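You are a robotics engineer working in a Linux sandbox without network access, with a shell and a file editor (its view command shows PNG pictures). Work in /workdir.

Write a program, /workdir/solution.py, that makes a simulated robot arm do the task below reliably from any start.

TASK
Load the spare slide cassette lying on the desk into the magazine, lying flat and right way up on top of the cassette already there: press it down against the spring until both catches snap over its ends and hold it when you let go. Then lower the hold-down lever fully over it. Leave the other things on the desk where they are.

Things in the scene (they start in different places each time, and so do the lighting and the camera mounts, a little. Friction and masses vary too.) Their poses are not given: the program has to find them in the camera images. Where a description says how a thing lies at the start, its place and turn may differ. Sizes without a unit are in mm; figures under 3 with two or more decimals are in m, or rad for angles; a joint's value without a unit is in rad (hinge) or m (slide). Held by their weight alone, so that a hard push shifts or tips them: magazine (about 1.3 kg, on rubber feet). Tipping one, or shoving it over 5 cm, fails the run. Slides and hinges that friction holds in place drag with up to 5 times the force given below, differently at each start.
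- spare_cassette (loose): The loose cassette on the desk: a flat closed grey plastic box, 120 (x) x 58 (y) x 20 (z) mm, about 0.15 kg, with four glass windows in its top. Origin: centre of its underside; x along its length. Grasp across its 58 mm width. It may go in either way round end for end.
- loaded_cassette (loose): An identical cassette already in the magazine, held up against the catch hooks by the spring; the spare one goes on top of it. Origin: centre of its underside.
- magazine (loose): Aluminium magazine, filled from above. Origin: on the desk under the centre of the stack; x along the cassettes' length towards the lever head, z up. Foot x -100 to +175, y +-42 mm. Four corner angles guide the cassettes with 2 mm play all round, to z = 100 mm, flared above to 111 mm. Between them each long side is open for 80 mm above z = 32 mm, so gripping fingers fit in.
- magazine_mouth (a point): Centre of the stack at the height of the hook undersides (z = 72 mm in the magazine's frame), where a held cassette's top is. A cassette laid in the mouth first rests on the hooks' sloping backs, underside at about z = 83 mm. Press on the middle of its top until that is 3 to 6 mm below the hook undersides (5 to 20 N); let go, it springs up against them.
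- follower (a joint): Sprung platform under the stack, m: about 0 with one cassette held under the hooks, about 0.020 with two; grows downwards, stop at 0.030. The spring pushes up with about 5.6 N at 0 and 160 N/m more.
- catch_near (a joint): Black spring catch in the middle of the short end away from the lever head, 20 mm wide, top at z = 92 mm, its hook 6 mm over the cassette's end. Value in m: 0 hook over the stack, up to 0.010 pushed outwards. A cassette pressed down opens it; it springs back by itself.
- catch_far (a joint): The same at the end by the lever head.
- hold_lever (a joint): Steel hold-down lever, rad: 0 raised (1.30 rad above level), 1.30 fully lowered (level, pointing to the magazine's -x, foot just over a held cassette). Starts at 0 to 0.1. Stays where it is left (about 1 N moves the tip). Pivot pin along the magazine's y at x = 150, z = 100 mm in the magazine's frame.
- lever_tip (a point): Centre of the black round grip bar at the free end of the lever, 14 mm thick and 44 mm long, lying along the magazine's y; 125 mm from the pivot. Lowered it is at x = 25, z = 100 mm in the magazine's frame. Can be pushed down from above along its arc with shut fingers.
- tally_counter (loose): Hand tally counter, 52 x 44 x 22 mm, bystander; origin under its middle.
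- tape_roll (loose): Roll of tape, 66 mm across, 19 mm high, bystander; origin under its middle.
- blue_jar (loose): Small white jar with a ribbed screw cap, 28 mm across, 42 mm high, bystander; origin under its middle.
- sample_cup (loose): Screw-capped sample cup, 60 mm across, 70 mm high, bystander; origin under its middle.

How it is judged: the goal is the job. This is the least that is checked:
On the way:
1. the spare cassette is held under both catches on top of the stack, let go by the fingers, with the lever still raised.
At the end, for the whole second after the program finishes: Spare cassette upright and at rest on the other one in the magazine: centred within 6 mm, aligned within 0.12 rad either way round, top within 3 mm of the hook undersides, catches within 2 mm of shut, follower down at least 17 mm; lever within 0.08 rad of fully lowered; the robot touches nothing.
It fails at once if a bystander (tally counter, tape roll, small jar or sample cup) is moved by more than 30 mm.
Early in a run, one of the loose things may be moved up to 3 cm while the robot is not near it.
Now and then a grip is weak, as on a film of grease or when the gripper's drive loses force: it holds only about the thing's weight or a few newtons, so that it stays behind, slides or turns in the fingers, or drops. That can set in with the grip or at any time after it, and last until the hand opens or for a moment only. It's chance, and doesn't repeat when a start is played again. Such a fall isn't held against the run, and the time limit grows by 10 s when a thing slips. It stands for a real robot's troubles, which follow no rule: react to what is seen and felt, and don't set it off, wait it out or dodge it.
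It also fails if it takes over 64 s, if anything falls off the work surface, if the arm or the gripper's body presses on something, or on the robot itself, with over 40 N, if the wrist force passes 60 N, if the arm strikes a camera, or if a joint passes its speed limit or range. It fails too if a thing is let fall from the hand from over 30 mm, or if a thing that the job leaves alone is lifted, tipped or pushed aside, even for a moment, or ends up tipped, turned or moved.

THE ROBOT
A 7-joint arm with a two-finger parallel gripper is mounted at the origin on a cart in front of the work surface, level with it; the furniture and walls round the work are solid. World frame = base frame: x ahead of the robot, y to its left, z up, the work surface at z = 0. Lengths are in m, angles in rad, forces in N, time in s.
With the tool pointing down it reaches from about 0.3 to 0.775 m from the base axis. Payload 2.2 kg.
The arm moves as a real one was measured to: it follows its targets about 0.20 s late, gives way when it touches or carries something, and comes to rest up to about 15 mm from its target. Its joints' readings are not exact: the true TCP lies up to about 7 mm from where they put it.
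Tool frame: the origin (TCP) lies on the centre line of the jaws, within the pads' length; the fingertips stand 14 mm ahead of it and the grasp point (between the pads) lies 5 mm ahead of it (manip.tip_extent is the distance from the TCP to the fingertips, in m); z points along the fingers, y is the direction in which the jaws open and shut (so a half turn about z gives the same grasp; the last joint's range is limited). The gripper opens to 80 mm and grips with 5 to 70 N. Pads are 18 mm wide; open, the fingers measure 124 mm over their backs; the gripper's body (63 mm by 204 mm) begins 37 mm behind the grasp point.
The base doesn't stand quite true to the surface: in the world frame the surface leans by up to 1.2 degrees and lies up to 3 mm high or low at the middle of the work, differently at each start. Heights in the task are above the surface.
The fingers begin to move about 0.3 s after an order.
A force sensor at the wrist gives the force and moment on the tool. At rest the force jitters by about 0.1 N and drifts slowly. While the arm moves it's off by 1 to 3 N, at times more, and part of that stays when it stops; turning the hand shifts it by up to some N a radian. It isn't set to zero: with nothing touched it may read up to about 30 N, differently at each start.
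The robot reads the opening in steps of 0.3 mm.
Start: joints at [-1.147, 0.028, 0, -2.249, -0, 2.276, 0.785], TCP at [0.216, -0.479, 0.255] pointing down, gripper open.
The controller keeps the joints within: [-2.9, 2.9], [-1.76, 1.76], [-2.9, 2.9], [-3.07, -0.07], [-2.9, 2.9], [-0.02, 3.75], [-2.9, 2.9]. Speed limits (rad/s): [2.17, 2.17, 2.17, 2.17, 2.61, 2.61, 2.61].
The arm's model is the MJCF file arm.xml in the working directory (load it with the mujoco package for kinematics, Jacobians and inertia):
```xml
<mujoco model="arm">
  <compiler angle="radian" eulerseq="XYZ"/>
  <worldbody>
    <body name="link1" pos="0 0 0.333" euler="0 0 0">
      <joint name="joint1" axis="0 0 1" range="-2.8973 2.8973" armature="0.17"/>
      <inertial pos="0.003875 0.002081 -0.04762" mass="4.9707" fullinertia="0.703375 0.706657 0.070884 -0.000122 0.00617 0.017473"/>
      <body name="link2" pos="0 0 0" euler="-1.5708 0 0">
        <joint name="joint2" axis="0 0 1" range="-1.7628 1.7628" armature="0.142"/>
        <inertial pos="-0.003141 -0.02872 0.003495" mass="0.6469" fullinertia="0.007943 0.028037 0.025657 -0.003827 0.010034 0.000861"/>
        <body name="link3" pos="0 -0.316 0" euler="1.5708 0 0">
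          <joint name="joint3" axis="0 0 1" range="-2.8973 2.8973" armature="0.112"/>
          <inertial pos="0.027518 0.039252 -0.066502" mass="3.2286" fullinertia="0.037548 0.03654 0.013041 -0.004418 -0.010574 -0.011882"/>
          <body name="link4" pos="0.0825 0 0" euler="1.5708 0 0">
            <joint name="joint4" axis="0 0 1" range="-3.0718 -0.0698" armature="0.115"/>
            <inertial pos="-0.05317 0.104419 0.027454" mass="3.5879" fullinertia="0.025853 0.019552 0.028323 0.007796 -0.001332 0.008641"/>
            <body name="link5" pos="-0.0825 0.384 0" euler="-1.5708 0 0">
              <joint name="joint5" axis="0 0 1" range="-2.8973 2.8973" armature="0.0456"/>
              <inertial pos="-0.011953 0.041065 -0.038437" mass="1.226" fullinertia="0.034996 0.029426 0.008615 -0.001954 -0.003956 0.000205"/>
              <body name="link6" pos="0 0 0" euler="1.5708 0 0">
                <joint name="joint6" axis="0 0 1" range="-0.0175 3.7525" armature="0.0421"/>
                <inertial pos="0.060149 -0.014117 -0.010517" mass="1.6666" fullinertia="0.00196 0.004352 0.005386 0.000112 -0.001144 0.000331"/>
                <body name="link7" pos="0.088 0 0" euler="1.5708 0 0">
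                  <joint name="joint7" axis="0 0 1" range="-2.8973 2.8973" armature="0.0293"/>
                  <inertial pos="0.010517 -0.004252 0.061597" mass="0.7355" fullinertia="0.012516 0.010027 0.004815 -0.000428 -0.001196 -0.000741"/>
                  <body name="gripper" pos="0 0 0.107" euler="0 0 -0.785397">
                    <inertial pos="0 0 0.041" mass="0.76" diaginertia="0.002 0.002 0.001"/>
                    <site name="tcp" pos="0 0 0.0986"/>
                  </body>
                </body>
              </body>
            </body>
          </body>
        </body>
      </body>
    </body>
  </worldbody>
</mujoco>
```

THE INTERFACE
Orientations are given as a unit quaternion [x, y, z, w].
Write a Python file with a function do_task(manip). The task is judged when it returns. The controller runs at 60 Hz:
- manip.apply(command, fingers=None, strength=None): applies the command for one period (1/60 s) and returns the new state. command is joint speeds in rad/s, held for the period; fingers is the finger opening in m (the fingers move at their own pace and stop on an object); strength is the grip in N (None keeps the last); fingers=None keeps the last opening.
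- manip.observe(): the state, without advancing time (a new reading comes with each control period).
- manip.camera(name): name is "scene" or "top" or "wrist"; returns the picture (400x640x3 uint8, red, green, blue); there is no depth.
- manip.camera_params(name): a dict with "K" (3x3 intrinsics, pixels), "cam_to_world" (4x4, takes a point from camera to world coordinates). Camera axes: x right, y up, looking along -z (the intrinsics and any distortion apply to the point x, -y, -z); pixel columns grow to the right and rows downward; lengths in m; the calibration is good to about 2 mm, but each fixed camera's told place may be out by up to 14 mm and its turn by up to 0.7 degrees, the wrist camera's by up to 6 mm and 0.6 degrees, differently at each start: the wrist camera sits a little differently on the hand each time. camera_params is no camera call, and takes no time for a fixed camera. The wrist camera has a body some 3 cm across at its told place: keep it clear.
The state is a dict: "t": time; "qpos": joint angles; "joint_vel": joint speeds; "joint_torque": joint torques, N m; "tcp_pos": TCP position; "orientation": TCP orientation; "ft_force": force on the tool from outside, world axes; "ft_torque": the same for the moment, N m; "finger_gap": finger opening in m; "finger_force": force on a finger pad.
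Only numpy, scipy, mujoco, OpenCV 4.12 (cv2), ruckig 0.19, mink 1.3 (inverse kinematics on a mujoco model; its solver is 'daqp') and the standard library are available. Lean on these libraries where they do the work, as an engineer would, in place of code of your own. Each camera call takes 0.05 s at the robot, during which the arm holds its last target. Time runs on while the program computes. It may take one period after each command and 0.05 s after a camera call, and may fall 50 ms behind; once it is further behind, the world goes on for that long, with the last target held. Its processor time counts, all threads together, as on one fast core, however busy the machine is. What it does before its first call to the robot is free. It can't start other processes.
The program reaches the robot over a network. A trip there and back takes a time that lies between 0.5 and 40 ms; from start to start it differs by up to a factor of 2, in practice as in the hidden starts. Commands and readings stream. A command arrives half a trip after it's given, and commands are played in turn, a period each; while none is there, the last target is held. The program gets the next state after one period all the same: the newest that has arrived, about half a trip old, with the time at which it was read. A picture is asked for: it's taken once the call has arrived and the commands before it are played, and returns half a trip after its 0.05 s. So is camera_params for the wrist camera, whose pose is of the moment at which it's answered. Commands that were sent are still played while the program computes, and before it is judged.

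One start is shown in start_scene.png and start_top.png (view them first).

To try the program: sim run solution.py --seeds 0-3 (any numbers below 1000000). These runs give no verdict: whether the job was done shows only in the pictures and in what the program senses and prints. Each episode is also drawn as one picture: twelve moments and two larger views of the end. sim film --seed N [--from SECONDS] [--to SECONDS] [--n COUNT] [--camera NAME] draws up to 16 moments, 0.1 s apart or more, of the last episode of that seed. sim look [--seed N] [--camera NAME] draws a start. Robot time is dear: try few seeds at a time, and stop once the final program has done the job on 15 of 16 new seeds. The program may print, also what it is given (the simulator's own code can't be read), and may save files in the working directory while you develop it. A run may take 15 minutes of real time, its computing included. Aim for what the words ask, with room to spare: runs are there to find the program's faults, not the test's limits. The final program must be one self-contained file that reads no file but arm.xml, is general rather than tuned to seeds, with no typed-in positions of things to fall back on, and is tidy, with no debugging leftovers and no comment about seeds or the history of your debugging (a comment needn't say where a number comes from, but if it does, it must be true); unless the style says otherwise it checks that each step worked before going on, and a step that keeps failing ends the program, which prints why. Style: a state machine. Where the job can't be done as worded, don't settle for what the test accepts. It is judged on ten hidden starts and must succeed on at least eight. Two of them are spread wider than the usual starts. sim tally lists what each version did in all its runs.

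View /workdir/start_scene.png

View /workdir/start_top.png

```bash
cd /workdir; ls -la; sim --help; sim run --help; sim look --help; sim film --help; nproc; python -V
```

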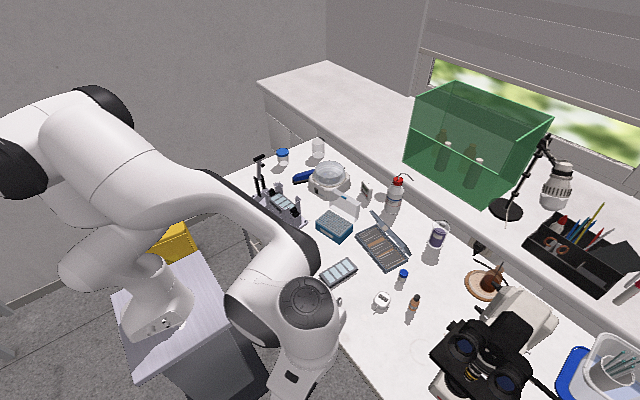

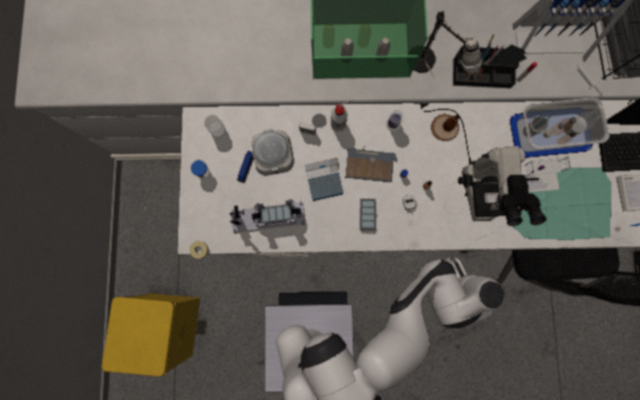

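```text
total 832
drwxr-xr-x  3 agent agent   4096 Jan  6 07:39 .
drwxr-xr-x 23 root  root    4096 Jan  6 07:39 ..
-rw-r--r--  1 agent agent   2540 Jan  1  1970 arm.xml
drwxr-xr-x  2 agent agent   4096 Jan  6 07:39 pics
-rw-r--r--  1 agent agent 479475 Jan  1  1970 start_scene.png
-rw-r--r--  1 agent agent 350971 Jan  1  1970 start_top.png
usage: sim [-h] {run,look,film,tally} ...

positional arguments:
  {run,look,film,tally}

options:
  -h, --help            show this help message and exit
usage: sim run [-h] [--seeds SEEDS] [--film] program

positional arguments:
  program

options:
  -h, --help     show this help message and exit
  --seeds SEEDS
  --film
usage: sim look [-h] [--seed SEED] [--camera CAMERA]

options:
  -h, --help       show this help message and exit
  --seed SEED
  --camera CAMERA
usage: sim film [-h] [--seed SEED] [--from START] [--to STOP] [--n N]
                [--camera CAMERA]

options:
  -h, --help       show this help message and exit
  --seed SEED
  --from START
  --to STOP
  --n N
  --camera CAMERA
4
Python 3.13.15
```

```bash
cd /workdir; for s in 1 2 3 4 5 6; do sim look --seed $s --camera top; done; sim look --seed 1 --camera wrist; ls pics; sim tally
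```

```text
picture: /workdir/pics/look_1.png
picture: /workdir/pics/look_2.png
picture: /workdir/pics/look_3.png
picture: /workdir/pics/look_4.png
picture: /workdir/pics/look_5.png
picture: /workdir/pics/look_6.png
picture: /workdir/pics/look_7.png
look_1.png
look_2.png
look_3.png
look_4.png
look_5.png
look_6.png
look_7.png
no runs yet
```

```bash
cd /workdir; python -c "
import cv2,numpy as np
ims=[cv2.imread(f'pics/look_{i}.png') for i in range(1,7)]
print(ims[0].shape)
ims=[cv2.resize(i[70:300,140:540],None,fx=2,fy=2,interpolation=cv2.INTER_CUBIC) for i in ims]
cv2.imwrite('m.png',np.vstack([np.hstack(ims[i:i+2]) for i in (0,2,4)]))"
```

View /workdir/m.png

View /workdir/pics/look_7.png

```text
(400, 640, 3)
```

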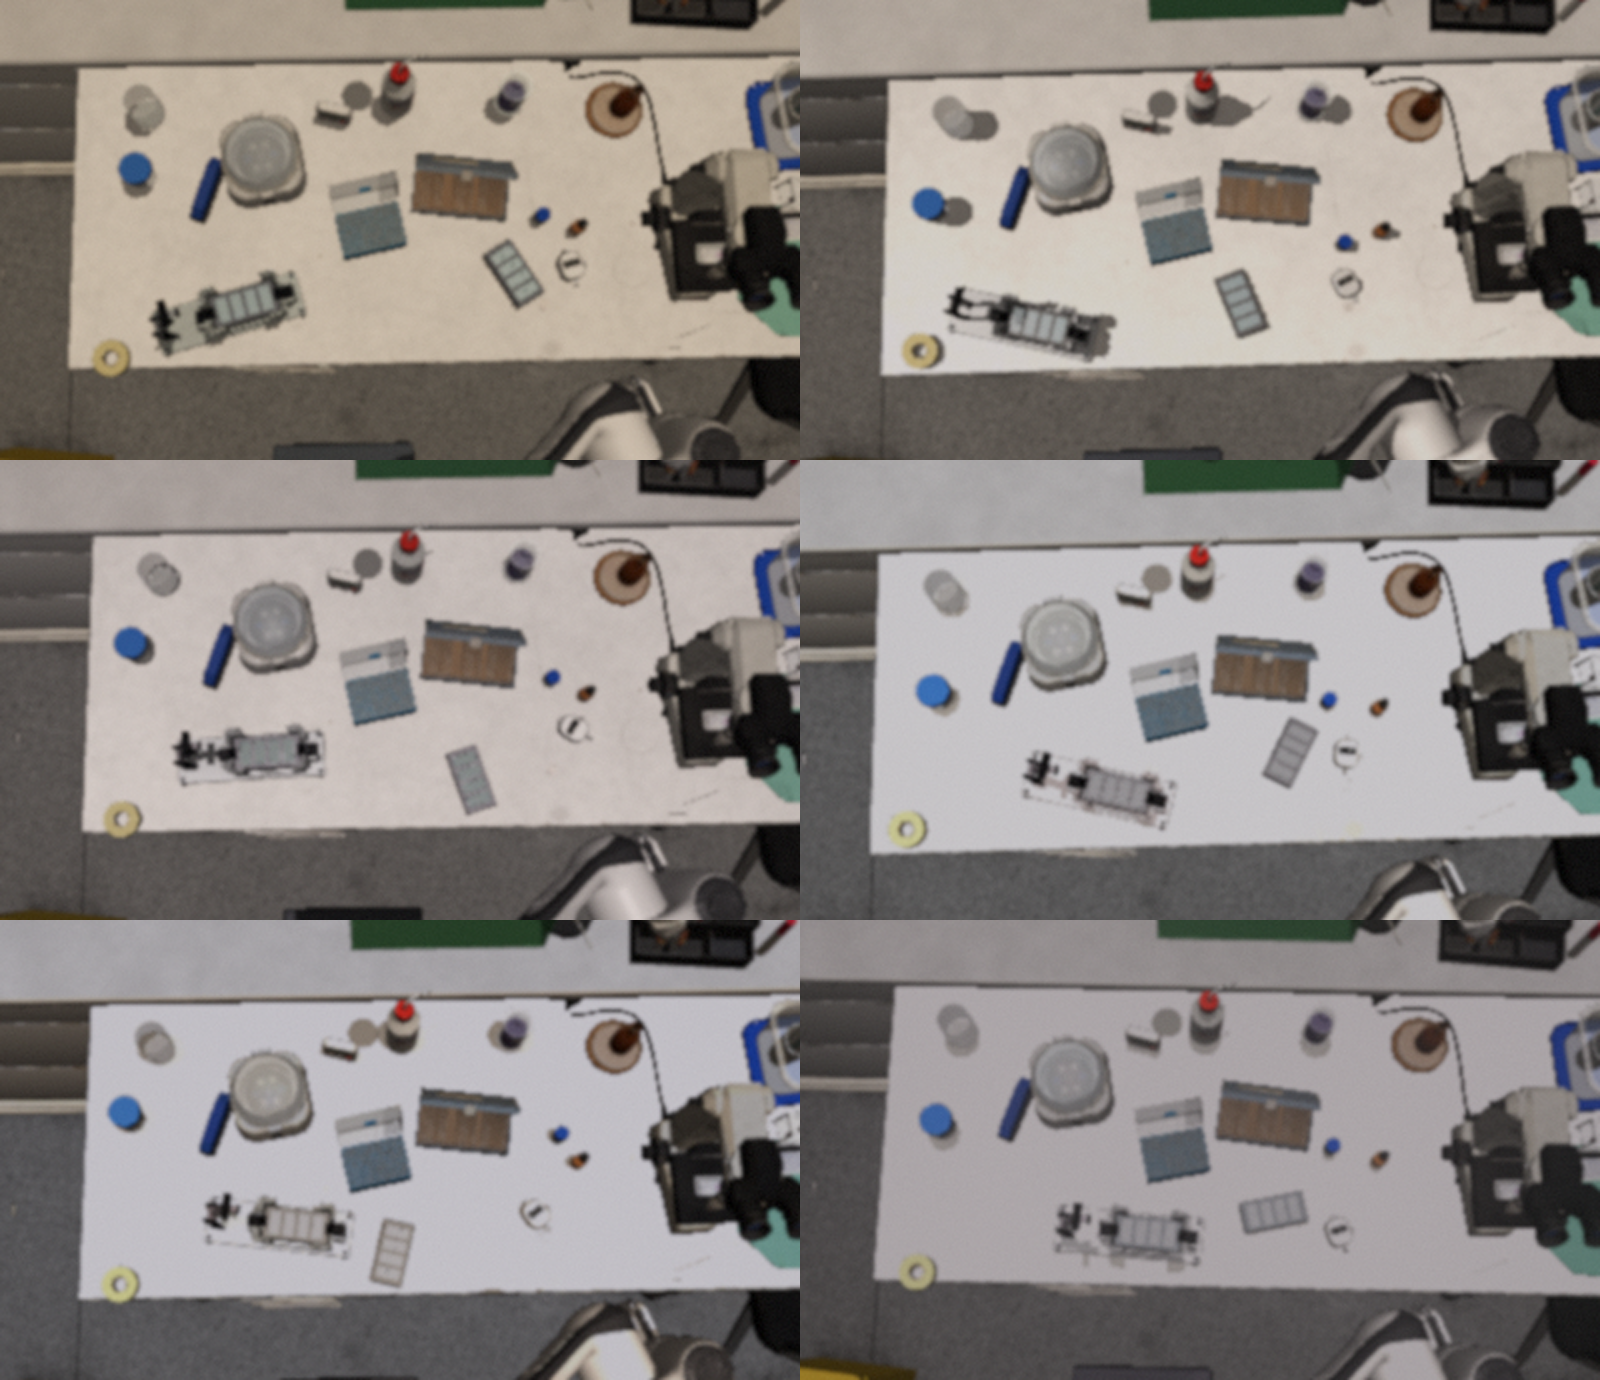

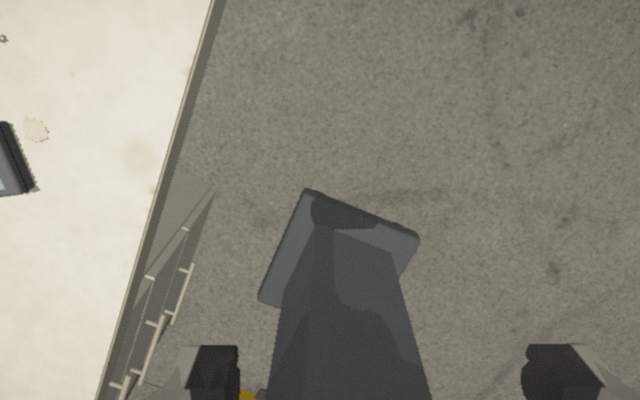

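```bash
cd /workdir; mkdir -p data; cat > probe.py <<'E'
import numpy as np, mujoco, cv2, pickle, time, os
from scipy.spatial.transform import Rotation as Rot
m=mujoco.MjModel.from_xml_path('arm.xml'); d=mujoco.MjData(m)
def fk(q):
    d.qpos[:]=q; mujoco.mj_kinematics(m,d); mujoco.mj_comPos(m,d)
    return d.site_xpos[0].copy(), d.site_xmat[0].reshape(3,3).copy()
def ik(p,R,q):
    q=q.copy()
    for i in range(100):
        p0,R0=fk(q); J=np.zeros((6,7)); mujoco.mj_jacSite(m,d,J[:3],J[3:],0)
        e=np.r_[p-p0,Rot.from_matrix(R@R0.T).as_rotvec()]
        J[:,2]=0
        q+=np.clip(J.T@np.linalg.solve(J@J.T+1e-5*np.eye(6),e),-.2,.2)
    return q
def down(yaw): return Rot.from_euler('z',yaw).as_matrix()@np.diag([1,-1,-1.])
def do_task(manip):
    s=manip.observe(); print(s, manip.tip_extent, [a for a in dir(manip) if a[0]!='_'])
    log=[];shots=[]
    def shot(n):
        im=manip.camera(n); cp=manip.camera_params(n); shots.append((n,im,cp,manip.observe()))
    for n in ('top','scene','wrist'):
        shot(n); print(n,shots[-1][2])
    qt=np.array(s['qpos']); print(fk(qt))
    def go(q,T,hold=0.8):
        nonlocal qt
        q0=qt.copy(); N=int(T*60)
        for i in range(1,N+int(hold*60)):
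            u=min(1,i/N); u=u**3*(10-15*u+6*u*u); qn=q0+(q-q0)*u
            s=manip.apply((qn-qt)*60); qt=qn; log.append((qt.copy(),s))
    for p,yaw,T in (((.42,-.1,.30),0,2.2),((.42,.1,.30),0,1.5),((.42,.1,.30),-1.57,2),((.42,0.0,.30),1.57,3),((.42,-.15,.25),0,2)):
        q=ik(np.array(p),down(yaw),qt); go(q,T); shot('wrist'); print(p,q.round(2),log[-1][1]['tcp_pos'],log[-1][1]['ft_force'])
    pickle.dump((log,shots),open('data/probe.pkl','wb'))
E
sim run probe.py --seeds 1
```

```text
seed 1: ran (16.47 s)
  peaks (forces smoothed over 0.04 s; joint_speed as a share of its limit): {'wrist_N': 1.01, 'joint_speed': 0.78}
  printed:
    {'t': 0.0, 'qpos': array([-1.14709768e+00,  2.73109253e-02,  1.02629811e-04, -2.24850622e+00,
            3.83794233e-06,  2.27623813e+00,  7.85394353e-01]), 'joint_vel': array([-0.00245239,  0.00029132,  0.00316703,  0.00253671,  0.00147272,
            0.00235538,  0.00152251]), 'joint_torque': array([ 4.50198418e-01, -2.89709665e+01,  4.95740921e-01,  2.08839675e+01,
            4.84125465e-01,  2.27612936e+00, -2.29641164e-02]), 'tcp_pos': array([ 0.21593768, -0.47864787,  0.25504711]), 'orientation': array([ 8.40008469e-01, -5.42573247e-01,  1.78368111e-04,  1.11803106e-04]), 'ft_force': array([ 1.4769327 , -9.78213308, -4.38973801]), 'ft_torque': array([ 0.02398736, -0.00789379,  0.00807935]), 'finger_force': 0.0, 'finger_gap': 0.08058000000000001} 0.0136 ['Unreachable', 'apply', 'camera', 'camera_params', 'observe', 'tip_extent']
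    top {'K': array([[438.53505042,   0.        , 321.99247059],
           [  0.        , 438.53505042, 200.90665881],
           [  0.        ,   0.        ,   1.        ]]), 'cam_to_world': array([[-1.88545030e-02,  9.90952553e-01, -1.32881694e-01,
             3.05123055e-01],
           [-9.99821445e-01, -1.88546022e-02,  1.25766186e-03,
            -3.61222064e-02],
           [-1.25914825e-03,  1.32881680e-01,  9.91131108e-01,
             1.62187414e+00],
           [ 0.00000000e+00,  0.00000000e+00,  0.00000000e+00,
             1.00000000e+00]])}
    scene {'K': array([[304.05578792,   0.        , 318.73343933],
           [  0.        , 304.05578792, 200.54459665],
           [  0.        ,   0.        ,   1.        ]]), 'cam_to_world': array([[ 0.81498926,  0.41976654, -0.39948537,  0.14522068],
           [-0.57924003,  0.57045518, -0.5822902 , -0.63561444],
           [-0.01653744,  0.70595817,  0.70806043,  0.86924028],
           [ 0.        ,  0.        ,  0.        ,  1.        ]])}
    wrist {'K': array([[414.56314507,   0.        , 314.9252338 ],
           [  0.        , 414.56314507, 202.30577572],
           [  0.        ,   0.        ,   1.        ]]), 'cam_to_world': array([[-9.11307728e-01,  3.80632537e-01,  1.56962087e-01,
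             2.70303011e-01],
           [-4.11725906e-01, -8.42540123e-01, -3.47286510e-01,
            -5.44533876e-01],
           [ 5.83104546e-05, -3.81110238e-01,  9.24529601e-01,
             3.33995900e-01],
           [ 0.00000000e+00,  0.00000000e+00,  0.00000000e+00,
             1.00000000e+00]])}
    (array([ 0.21594065, -0.47864653,  0.25504711]), array([[ 4.11228290e-01, -9.11532369e-01,  1.85032615e-04],
           [-9.11532290e-01, -4.11228332e-01, -3.78366748e-04],
           [ 4.20984191e-04, -1.30680922e-05, -9.99999911e-01]]))
    (0.42, -0.1, 0.3) [-0.23 -0.31  0.   -2.49  0.    2.18  0.55] [ 0.42729798 -0.10079656  0.29585041] [ 2.80190655 -5.57639642 -4.63388295]
    (0.42, 0.1, 0.3) [ 0.23 -0.31  0.   -2.49  0.    2.18  1.02] [0.42720363 0.10009834 0.29557829] [ 3.24007887 -5.72798337 -3.80781827]
    (0.42, 0.1, 0.3) [ 0.23 -0.31  0.   -2.49  0.    2.18  2.59] [0.4263926  0.09980684 0.29519773] [  0.68147877 -10.3295261   -4.07967019]
    (0.42, 0.0, 0.3) [-0.   -0.35  0.   -2.53  0.    2.18 -0.78] [0.42731515 0.00324712 0.29614568] [-1.26102739 -3.24805696 -4.28994145]
    (0.42, -0.15, 0.25) [-0.34 -0.19  0.   -2.51  0.    2.33  0.44] [ 0.41641502 -0.1472996   0.25021039] [ 2.86647861 -5.72445795 -4.44195401]
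seed 1 drawn, picture: /workdir/pics/film_1_1.png
1 run
```

```bash
cd /workdir; cat > v.py <<'E'
import pickle,cv2,numpy as np
from probe import *
log,shots=pickle.load(open('data/probe.pkl','rb'))
np.set_printoptions(precision=4,suppress=True)
for n,im,cp,s in shots:
    if n=='wrist':
        T=np.eye(4);T[:3,:3]=Rot.from_quat(s['orientation']).as_matrix();T[:3,3]=s['tcp_pos']
        print(np.linalg.inv(T)@cp['cam_to_world'])
ims=[s[1][...,::-1] for s in shots[2:]]
cv2.imwrite('m.png',np.vstack([np.hstack(ims[i:i+2]) for i in (0,2,4)]))
import matplotlib
E
python v.py; python -c "import matplotlib"; python -c "
import pickle,numpy as np
np.set_printoptions(precision=4,suppress=True,linewidth=200)
log,_=pickle.load(open('/workdir/data/probe.pkl','rb'))
for q,s in log[::8]: print(round(s['t'],3),(s['qpos']-q),s['ft_force'].round(1))"
```

View /workdir/m.png

```text
[[ 0.0005  0.9244  0.3815  0.0824]
 [ 1.     -0.0005 -0.0003 -0.0225]
 [-0.0001  0.3815 -0.9244 -0.0789]
 [ 0.      0.      0.      1.    ]]
[[ 0.0006  0.9243  0.3816  0.0824]
 [ 1.     -0.0005 -0.0003 -0.0225]
 [-0.0001  0.3816 -0.9243 -0.0789]
 [ 0.      0.      0.      1.    ]]
[[ 0.0006  0.9244  0.3815  0.0824]
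 [ 1.     -0.0005 -0.0003 -0.0225]
 [-0.0001  0.3815 -0.9244 -0.0789]
 [ 0.      0.      0.      1.    ]]
[[ 0.0005  0.9244  0.3815  0.0824]
 [ 1.     -0.0005 -0.0003 -0.0225]
 [-0.0001  0.3815 -0.9244 -0.0789]
 [ 0.      0.      0.      1.    ]]
[[ 0.0005  0.9244  0.3815  0.0824]
 [ 1.     -0.0005 -0.0003 -0.0225]
 [-0.0001  0.3815 -0.9244 -0.0789]
 [ 0.      0.      0.      1.    ]]
[[ 0.0006  0.9244  0.3815  0.0824]
 [ 1.     -0.0005 -0.0003 -0.0225]
 [-0.0001  0.3815 -0.9244 -0.0789]
 [ 0.      0.      0.      1.    ]]
0.208 [-0.  0. -0.  0.  0. -0. -0.] [ 1.4 -9.8 -4.5]
0.342 [-0.0026  0.001  -0.      0.0007  0.      0.0002  0.0007] [ 1.6 -9.9 -4.3]
0.475 [-0.0159  0.0059  0.0004  0.0043 -0.      0.0016  0.0041] [ 1.3 -9.7 -4.3]
0.608 [-0.0402  0.0169  0.0013  0.0123 -0.      0.0046  0.0117] [ 1.1 -9.8 -4.8]
0.742 [-0.0682  0.0349  0.0022  0.0254  0.      0.0095  0.0237] [ 0.4 -9.6 -5.1]
0.875 [-0.0955  0.0584  0.0037  0.0419 -0.      0.0163  0.0351] [  0.7 -10.2  -4.6]
1.008 [-0.1193  0.079   0.0055  0.0564 -0.      0.0219  0.0455] [  0.9 -10.8  -4.1]
1.142 [-0.1372  0.0931  0.0075  0.0677 -0.      0.0234  0.0548] [ 0.7 -9.7 -5.6]
1.275 [-0.1475  0.1013  0.0095  0.0755 -0.      0.0231  0.0624] [ 3.  -8.4 -3.6]
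1.408 [-0.1497  0.1047  0.0112  0.0791 -0.      0.0223  0.0674] [ 3.9 -8.4 -4.7]
1.542 [-0.1436  0.1036  0.0124  0.0786 -0.      0.0212  0.0691] [ 3.4 -7.7 -4. ]
1.675 [-0.1299  0.0983  0.013   0.0742 -0.      0.02    0.0676] [ 2.2 -6.5 -4.1]
1.808 [-0.1099  0.0891  0.0133  0.0664 -0.      0.0184  0.0629] [ 2.9 -5.4 -3.5]
1.942 [-0.0856  0.0766  0.0133  0.0561 -0.      0.0166  0.0556] [ 4.8 -4.6 -4.7]
2.075 [-0.0598  0.0624  0.0133  0.0445 -0.      0.0149  0.0467] [ 3.8 -5.5 -4.6]
2.208 [-0.0359  0.0485  0.0133  0.0331 -0.      0.0135  0.0372] [ 3.8 -4.6 -4.8]
2.342 [-0.018   0.037   0.0133  0.0237 -0.      0.0126  0.0285] [ 2.9 -5.  -4.3]
2.475 [-0.0106  0.0303  0.0133  0.0181 -0.      0.0125  0.0219] [ 3.  -5.6 -4.6]
2.608 [-0.0103  0.0284  0.0132  0.0162 -0.      0.0125  0.018 ] [ 2.8 -5.5 -4.5]
2.742 [-0.0103  0.0284  0.0133  0.0159 -0.      0.0125  0.0166] [ 2.8 -5.8 -4.7]
2.875 [-0.0103  0.0284  0.0132  0.0158 -0.      0.0124  0.0162] [ 2.8 -5.5 -4.6]
3.008 [-0.0103  0.0283  0.0133  0.0158 -0.      0.0125  0.0161] [ 2.7 -5.6 -4.6]
3.142 [-0.0103  0.0284  0.0132  0.0158 -0.      0.0125  0.016 ] [ 2.8 -5.6 -4.7]
3.35 [-0.0116  0.0283  0.0132  0.0158 -0.      0.0125  0.0148] [ 2.8 -5.8 -4.5]
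3.483 [-0.024   0.0284  0.0133  0.0158 -0.      0.0125  0.0023] [ 2.8 -5.6 -4.6]
3.617 [-0.0522  0.0283  0.0133  0.0158 -0.0001  0.0125 -0.0296] [ 3.1 -6.3 -5. ]
3.75 [-0.0857  0.0284  0.0132  0.0158 -0.      0.0125 -0.0778] [ 3.8 -6.4 -4.7]
3.883 [-0.1125  0.0284  0.0133  0.0158 -0.      0.0125 -0.112 ] [ 2.7 -6.9 -4.5]
4.017 [-0.1257  0.0283  0.0133  0.0158 -0.      0.0125 -0.1287] [ 2.7 -5.9 -5. ]
4.15 [-0.1246  0.0284  0.0133  0.0158 -0.      0.0125 -0.13  ] [ 3.5 -6.2 -3.9]
4.283 [-0.1105  0.0283  0.0132  0.0158 -0.      0.0125 -0.1175] [ 3.3 -5.1 -4.7]
4.417 [-0.0862  0.0284  0.0133  0.0158 -0.      0.0125 -0.094 ] [ 3.3 -5.7 -4.1]
4.55 [-0.0567  0.0284  0.0133  0.0158 -0.      0.0124 -0.0646] [ 3.9 -4.7 -3.8]
4.683 [-0.0297  0.0283  0.0132  0.0156 -0.      0.0123 -0.037 ] [ 3.  -5.2 -4.7]
4.817 [-0.0154  0.0283  0.0132  0.0154 -0.      0.0123 -0.0215] [ 3.1 -4.9 -4.4]
4.95 [-0.0141  0.0283  0.0128  0.0153 -0.      0.0122 -0.019 ] [ 3.1 -6.  -4.2]
5.083 [-0.0141  0.0283  0.0116  0.0153 -0.      0.0122 -0.019 ] [ 3.  -5.6 -4.1]
5.217 [-0.0141  0.0283  0.0112  0.0153 -0.      0.0122 -0.019 ] [ 3.1 -5.7 -3.9]
5.35 [-0.0141  0.0283  0.0112  0.0153 -0.      0.0122 -0.019 ] [ 3.2 -5.7 -4.1]
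5.483 [-0.0141  0.0283  0.0112  0.0153 -0.      0.0122 -0.019 ] [ 3.1 -5.5 -4.1]
5.683 [-0.0141  0.0284  0.0112  0.0153 -0.      0.0122 -0.02  ] [ 3.1 -5.8 -4. ]
5.817 [-0.0141  0.0283  0.0112  0.0153 -0.      0.0122 -0.0353] [ 3.1 -5.7 -4.1]
5.95 [-0.0141  0.0283  0.0112  0.0153 -0.      0.0122 -0.0723] [ 2.7 -5.5 -4.4]
6.083 [-0.0141  0.0283  0.0112  0.0153 -0.      0.0121 -0.1247] [ 3.5 -6.1 -3.9]
6.217 [-0.0141  0.0283  0.0111  0.0153 -0.      0.012  -0.183 ] [ 2.8 -5.6 -3.9]
6.35 [-0.0141  0.0283  0.0111  0.0153 -0.      0.0117 -0.2377] [ 2.6 -6.7 -4.9]
6.483 [-0.0141  0.0283  0.0111  0.0153 -0.      0.0113 -0.2813] [ 3.5 -7.3 -5.1]
6.617 [-0.0141  0.0283  0.0111  0.0153 -0.      0.0108 -0.3084] [ 2.9 -7.3 -4.9]
6.75 [-0.0141  0.0284  0.0111  0.0153 -0.      0.0102 -0.3158] [ 3.1 -8.4 -4.2]
6.883 [-0.0141  0.0284  0.0111  0.0153 -0.      0.0096 -0.3026] [ 2.7 -8.8 -4.7]
7.017 [-0.0141  0.0283  0.0111  0.0152 -0.      0.0091 -0.2704] [ 2.  -9.7 -4.5]
7.15 [-0.0141  0.0284  0.0111  0.0152 -0.      0.0087 -0.2228] [ 1.2 -8.8 -4.3]
7.283 [-0.0141  0.0284  0.0111  0.0152 -0.      0.0085 -0.1658] [  1.  -10.8  -4.7]
7.417 [-0.0141  0.0283  0.0111  0.0152 -0.      0.0083 -0.1078] [  0.4 -10.3  -4.5]
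7.55 [-0.0141  0.0283  0.0111  0.0152 -0.      0.0082 -0.0595] [  0.2 -10.4  -4.4]
7.683 [-0.0141  0.0283  0.0111  0.0152 -0.      0.0082 -0.0325] [  0.6 -10.7  -4.2]
7.817 [-0.0141  0.0284  0.0111  0.0152 -0.      0.0082 -0.0235] [  0.5 -10.3  -3.9]
7.95 [-0.0141  0.0284  0.0111  0.0152 -0.      0.0082 -0.0208] [  0.7 -10.4  -4.2]
8.083 [-0.0141  0.0283  0.011   0.0152 -0.      0.0082 -0.0199] [  0.7 -10.4  -4. ]
8.217 [-0.0141  0.0284  0.011   0.0152 -0.      0.0082 -0.0197] [  0.7 -10.2  -4.3]
8.35 [-0.0141  0.0283  0.011   0.0152 -0.      0.0082 -0.0196] [  0.7 -10.4  -4.1]
8.558 [-0.014   0.0284  0.011   0.0152 -0.      0.0082 -0.0184] [  0.6 -10.6  -4.2]
8.692 [-0.0131  0.0285  0.011   0.0153 -0.      0.0082 -0.0055] [  0.6 -10.4  -4.1]
8.825 [-0.0106  0.0289  0.011   0.0157 -0.      0.0082  0.0313] [  0.6 -10.4  -4. ]
8.958 [-0.0058  0.0296  0.011   0.0164 -0.      0.0083  0.0905] [  0.2 -10.2  -4.4]
9.092 [ 0.0015  0.0308  0.0105  0.0173 -0.      0.0084  0.1504] [  0.6 -10.4  -4.6]
9.225 [ 0.0115  0.0324  0.0074  0.0184 -0.      0.0085  0.2111] [ 1.5 -9.7 -4.2]
9.358 [ 0.0214  0.034   0.0036  0.0195 -0.      0.0086  0.2703] [  1.  -10.3  -4.3]
9.492 [ 0.0264  0.0352  0.0023  0.0204 -0.      0.0088  0.3243] [ 1.5 -9.  -5.2]
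9.625 [ 0.029   0.0359  0.0018  0.0212 -0.      0.0089  0.3705] [ 2.  -9.6 -3.7]
9.758 [ 0.0308  0.0365  0.0015  0.0217 -0.      0.0091  0.4073] [ 2.8 -8.6 -3.9]
9.892 [ 0.0321  0.0368  0.0014  0.0221 -0.      0.0093  0.4329] [ 3.  -8.  -4.4]
10.025 [ 0.0326  0.0368  0.0013  0.0224 -0.      0.0095  0.447 ] [ 3.5 -6.9 -4.4]
10.158 [ 0.0322  0.0367  0.0012  0.0226 -0.      0.0097  0.4522] [ 2.7 -6.1 -3.7]
10.292 [ 0.031   0.0363  0.0011  0.0226 -0.      0.0099  0.4441] [ 4.2 -5.8 -4.1]
10.425 [ 0.0292  0.0357  0.0011  0.0223 -0.0001  0.0101  0.4151] [ 2.2 -4.3 -3.9]
10.558 [ 0.0266  0.0349  0.001   0.022  -0.      0.0102  0.3709] [ 1.5 -4.4 -5.2]
10.692 [ 0.0234  0.0341  0.001   0.0214 -0.      0.0104  0.3217] [ 0.7 -4.  -4.5]
10.825 [ 0.02    0.0332  0.001   0.0207 -0.      0.0105  0.2673] [-0.3 -1.9 -4. ]
10.958 [ 0.0165  0.0323  0.001   0.0199 -0.      0.0105  0.2098] [-0.4 -2.6 -3.2]
11.092 [ 0.0131  0.0314  0.0009  0.0191 -0.      0.0106  0.1528] [-1.4 -3.4 -4.1]
11.225 [ 0.0101  0.0307  0.001   0.0183 -0.      0.0106  0.1008] [-1.3 -3.  -4.3]
11.358 [ 0.0079  0.0301  0.001   0.0177 -0.      0.0106  0.0589] [-0.9 -2.8 -4.3]
11.492 [ 0.0068  0.0296  0.001   0.0174 -0.      0.0106  0.0329] [-1.1 -3.2 -4.4]
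11.625 [ 0.0068  0.0295  0.0009  0.0172 -0.      0.0106  0.0233] [-1.3 -3.1 -4.4]
11.758 [ 0.0068  0.0294  0.001   0.0171 -0.      0.0106  0.0203] [-1.1 -3.  -4.4]
11.892 [ 0.0067  0.0294  0.001   0.0171 -0.      0.0106  0.0194] [-1.1 -3.1 -4.5]
12.025 [ 0.0067  0.0294  0.001   0.0171 -0.      0.0106  0.0192] [-1.2 -3.2 -4.5]
12.158 [ 0.0068  0.0294  0.001   0.0171 -0.      0.0106  0.0191] [-1.2 -3.1 -4.3]
12.367 [ 0.0068  0.0294  0.001   0.0171 -0.      0.0106  0.0189] [-1.3 -3.1 -4.5]
12.5 [ 0.0091  0.0284  0.001   0.017  -0.      0.0097  0.0109] [-1.2 -3.1 -4.5]
12.633 [ 0.0163  0.0245  0.0009  0.0166 -0.      0.0062 -0.0188] [-1.4 -2.8 -3.9]
12.767 [ 0.026   0.0169  0.0009  0.0154 -0.     -0.0008 -0.0738] [-2.  -3.  -3.8]
12.9 [ 0.0369  0.0052  0.0006  0.0131 -0.     -0.0114 -0.1276] [ 0.1 -2.2 -4.3]
13.033 [ 0.0482 -0.01    0.0003  0.0096 -0.     -0.0253 -0.1748] [-1.2 -2.5 -3.4]
13.167 [ 0.0575 -0.0255 -0.0001  0.0061 -0.     -0.0399 -0.213 ] [-0.5 -1.8 -3.2]
13.3 [ 0.0632 -0.0349 -0.0005  0.0033 -0.     -0.0459 -0.239 ] [ 0.8 -1.8 -3.9]
13.433 [ 0.0646 -0.0376 -0.0008  0.0015 -0.     -0.0465 -0.25  ] [ 0.4 -3.1 -4.3]
13.567 [ 0.0617 -0.0364 -0.0011 -0.0002 -0.     -0.0441 -0.2449] [ 1.5 -4.1 -3.6]
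13.7 [ 0.0547 -0.0329 -0.0014 -0.0016 -0.     -0.0401 -0.224 ] [ 1.9 -4.5 -5.6]
13.833 [ 0.0446 -0.0281 -0.0015 -0.0027 -0.     -0.0351 -0.1899] [ 3.2 -5.  -5.3]
13.967 [ 0.0327 -0.0224 -0.0015 -0.0034  0.     -0.0296 -0.1466] [ 2.4 -4.5 -4.4]
14.1 [ 0.0205 -0.0164 -0.0015 -0.0038 -0.     -0.024  -0.1002] [ 2.7 -5.4 -4.3]
14.233 [ 0.0105 -0.0112 -0.0015 -0.004  -0.     -0.0193 -0.0588] [ 2.8 -5.8 -3.7]
14.367 [ 0.0051 -0.008  -0.0015 -0.004  -0.     -0.0165 -0.0317] [ 2.5 -5.8 -4.4]
14.5 [ 0.0045 -0.0074 -0.0015 -0.004  -0.     -0.0159 -0.0208] [ 2.6 -5.4 -4.9]
14.633 [ 0.0045 -0.0074 -0.0015 -0.004  -0.     -0.0158 -0.0172] [ 3.  -5.7 -4.6]
14.767 [ 0.0045 -0.0074 -0.0015 -0.004  -0.     -0.0158 -0.0162] [ 2.9 -5.5 -4.5]
14.9 [ 0.0045 -0.0074 -0.0015 -0.004  -0.     -0.0158 -0.0158] [ 2.8 -5.4 -4.6]
15.033 [ 0.0044 -0.0074 -0.0015 -0.004  -0.     -0.0158 -0.0157] [ 2.9 -5.5 -4.4]
Traceback (most recent call last):
  File "/workdir/v.py", line 11, in <module>
    import matplotlib
ModuleNotFoundError: No module named 'matplotlib'
Traceback (most recent call last):
  File "<string>", line 1, in <module>
    import matplotlib
ModuleNotFoundError: No module named 'matplotlib'
```

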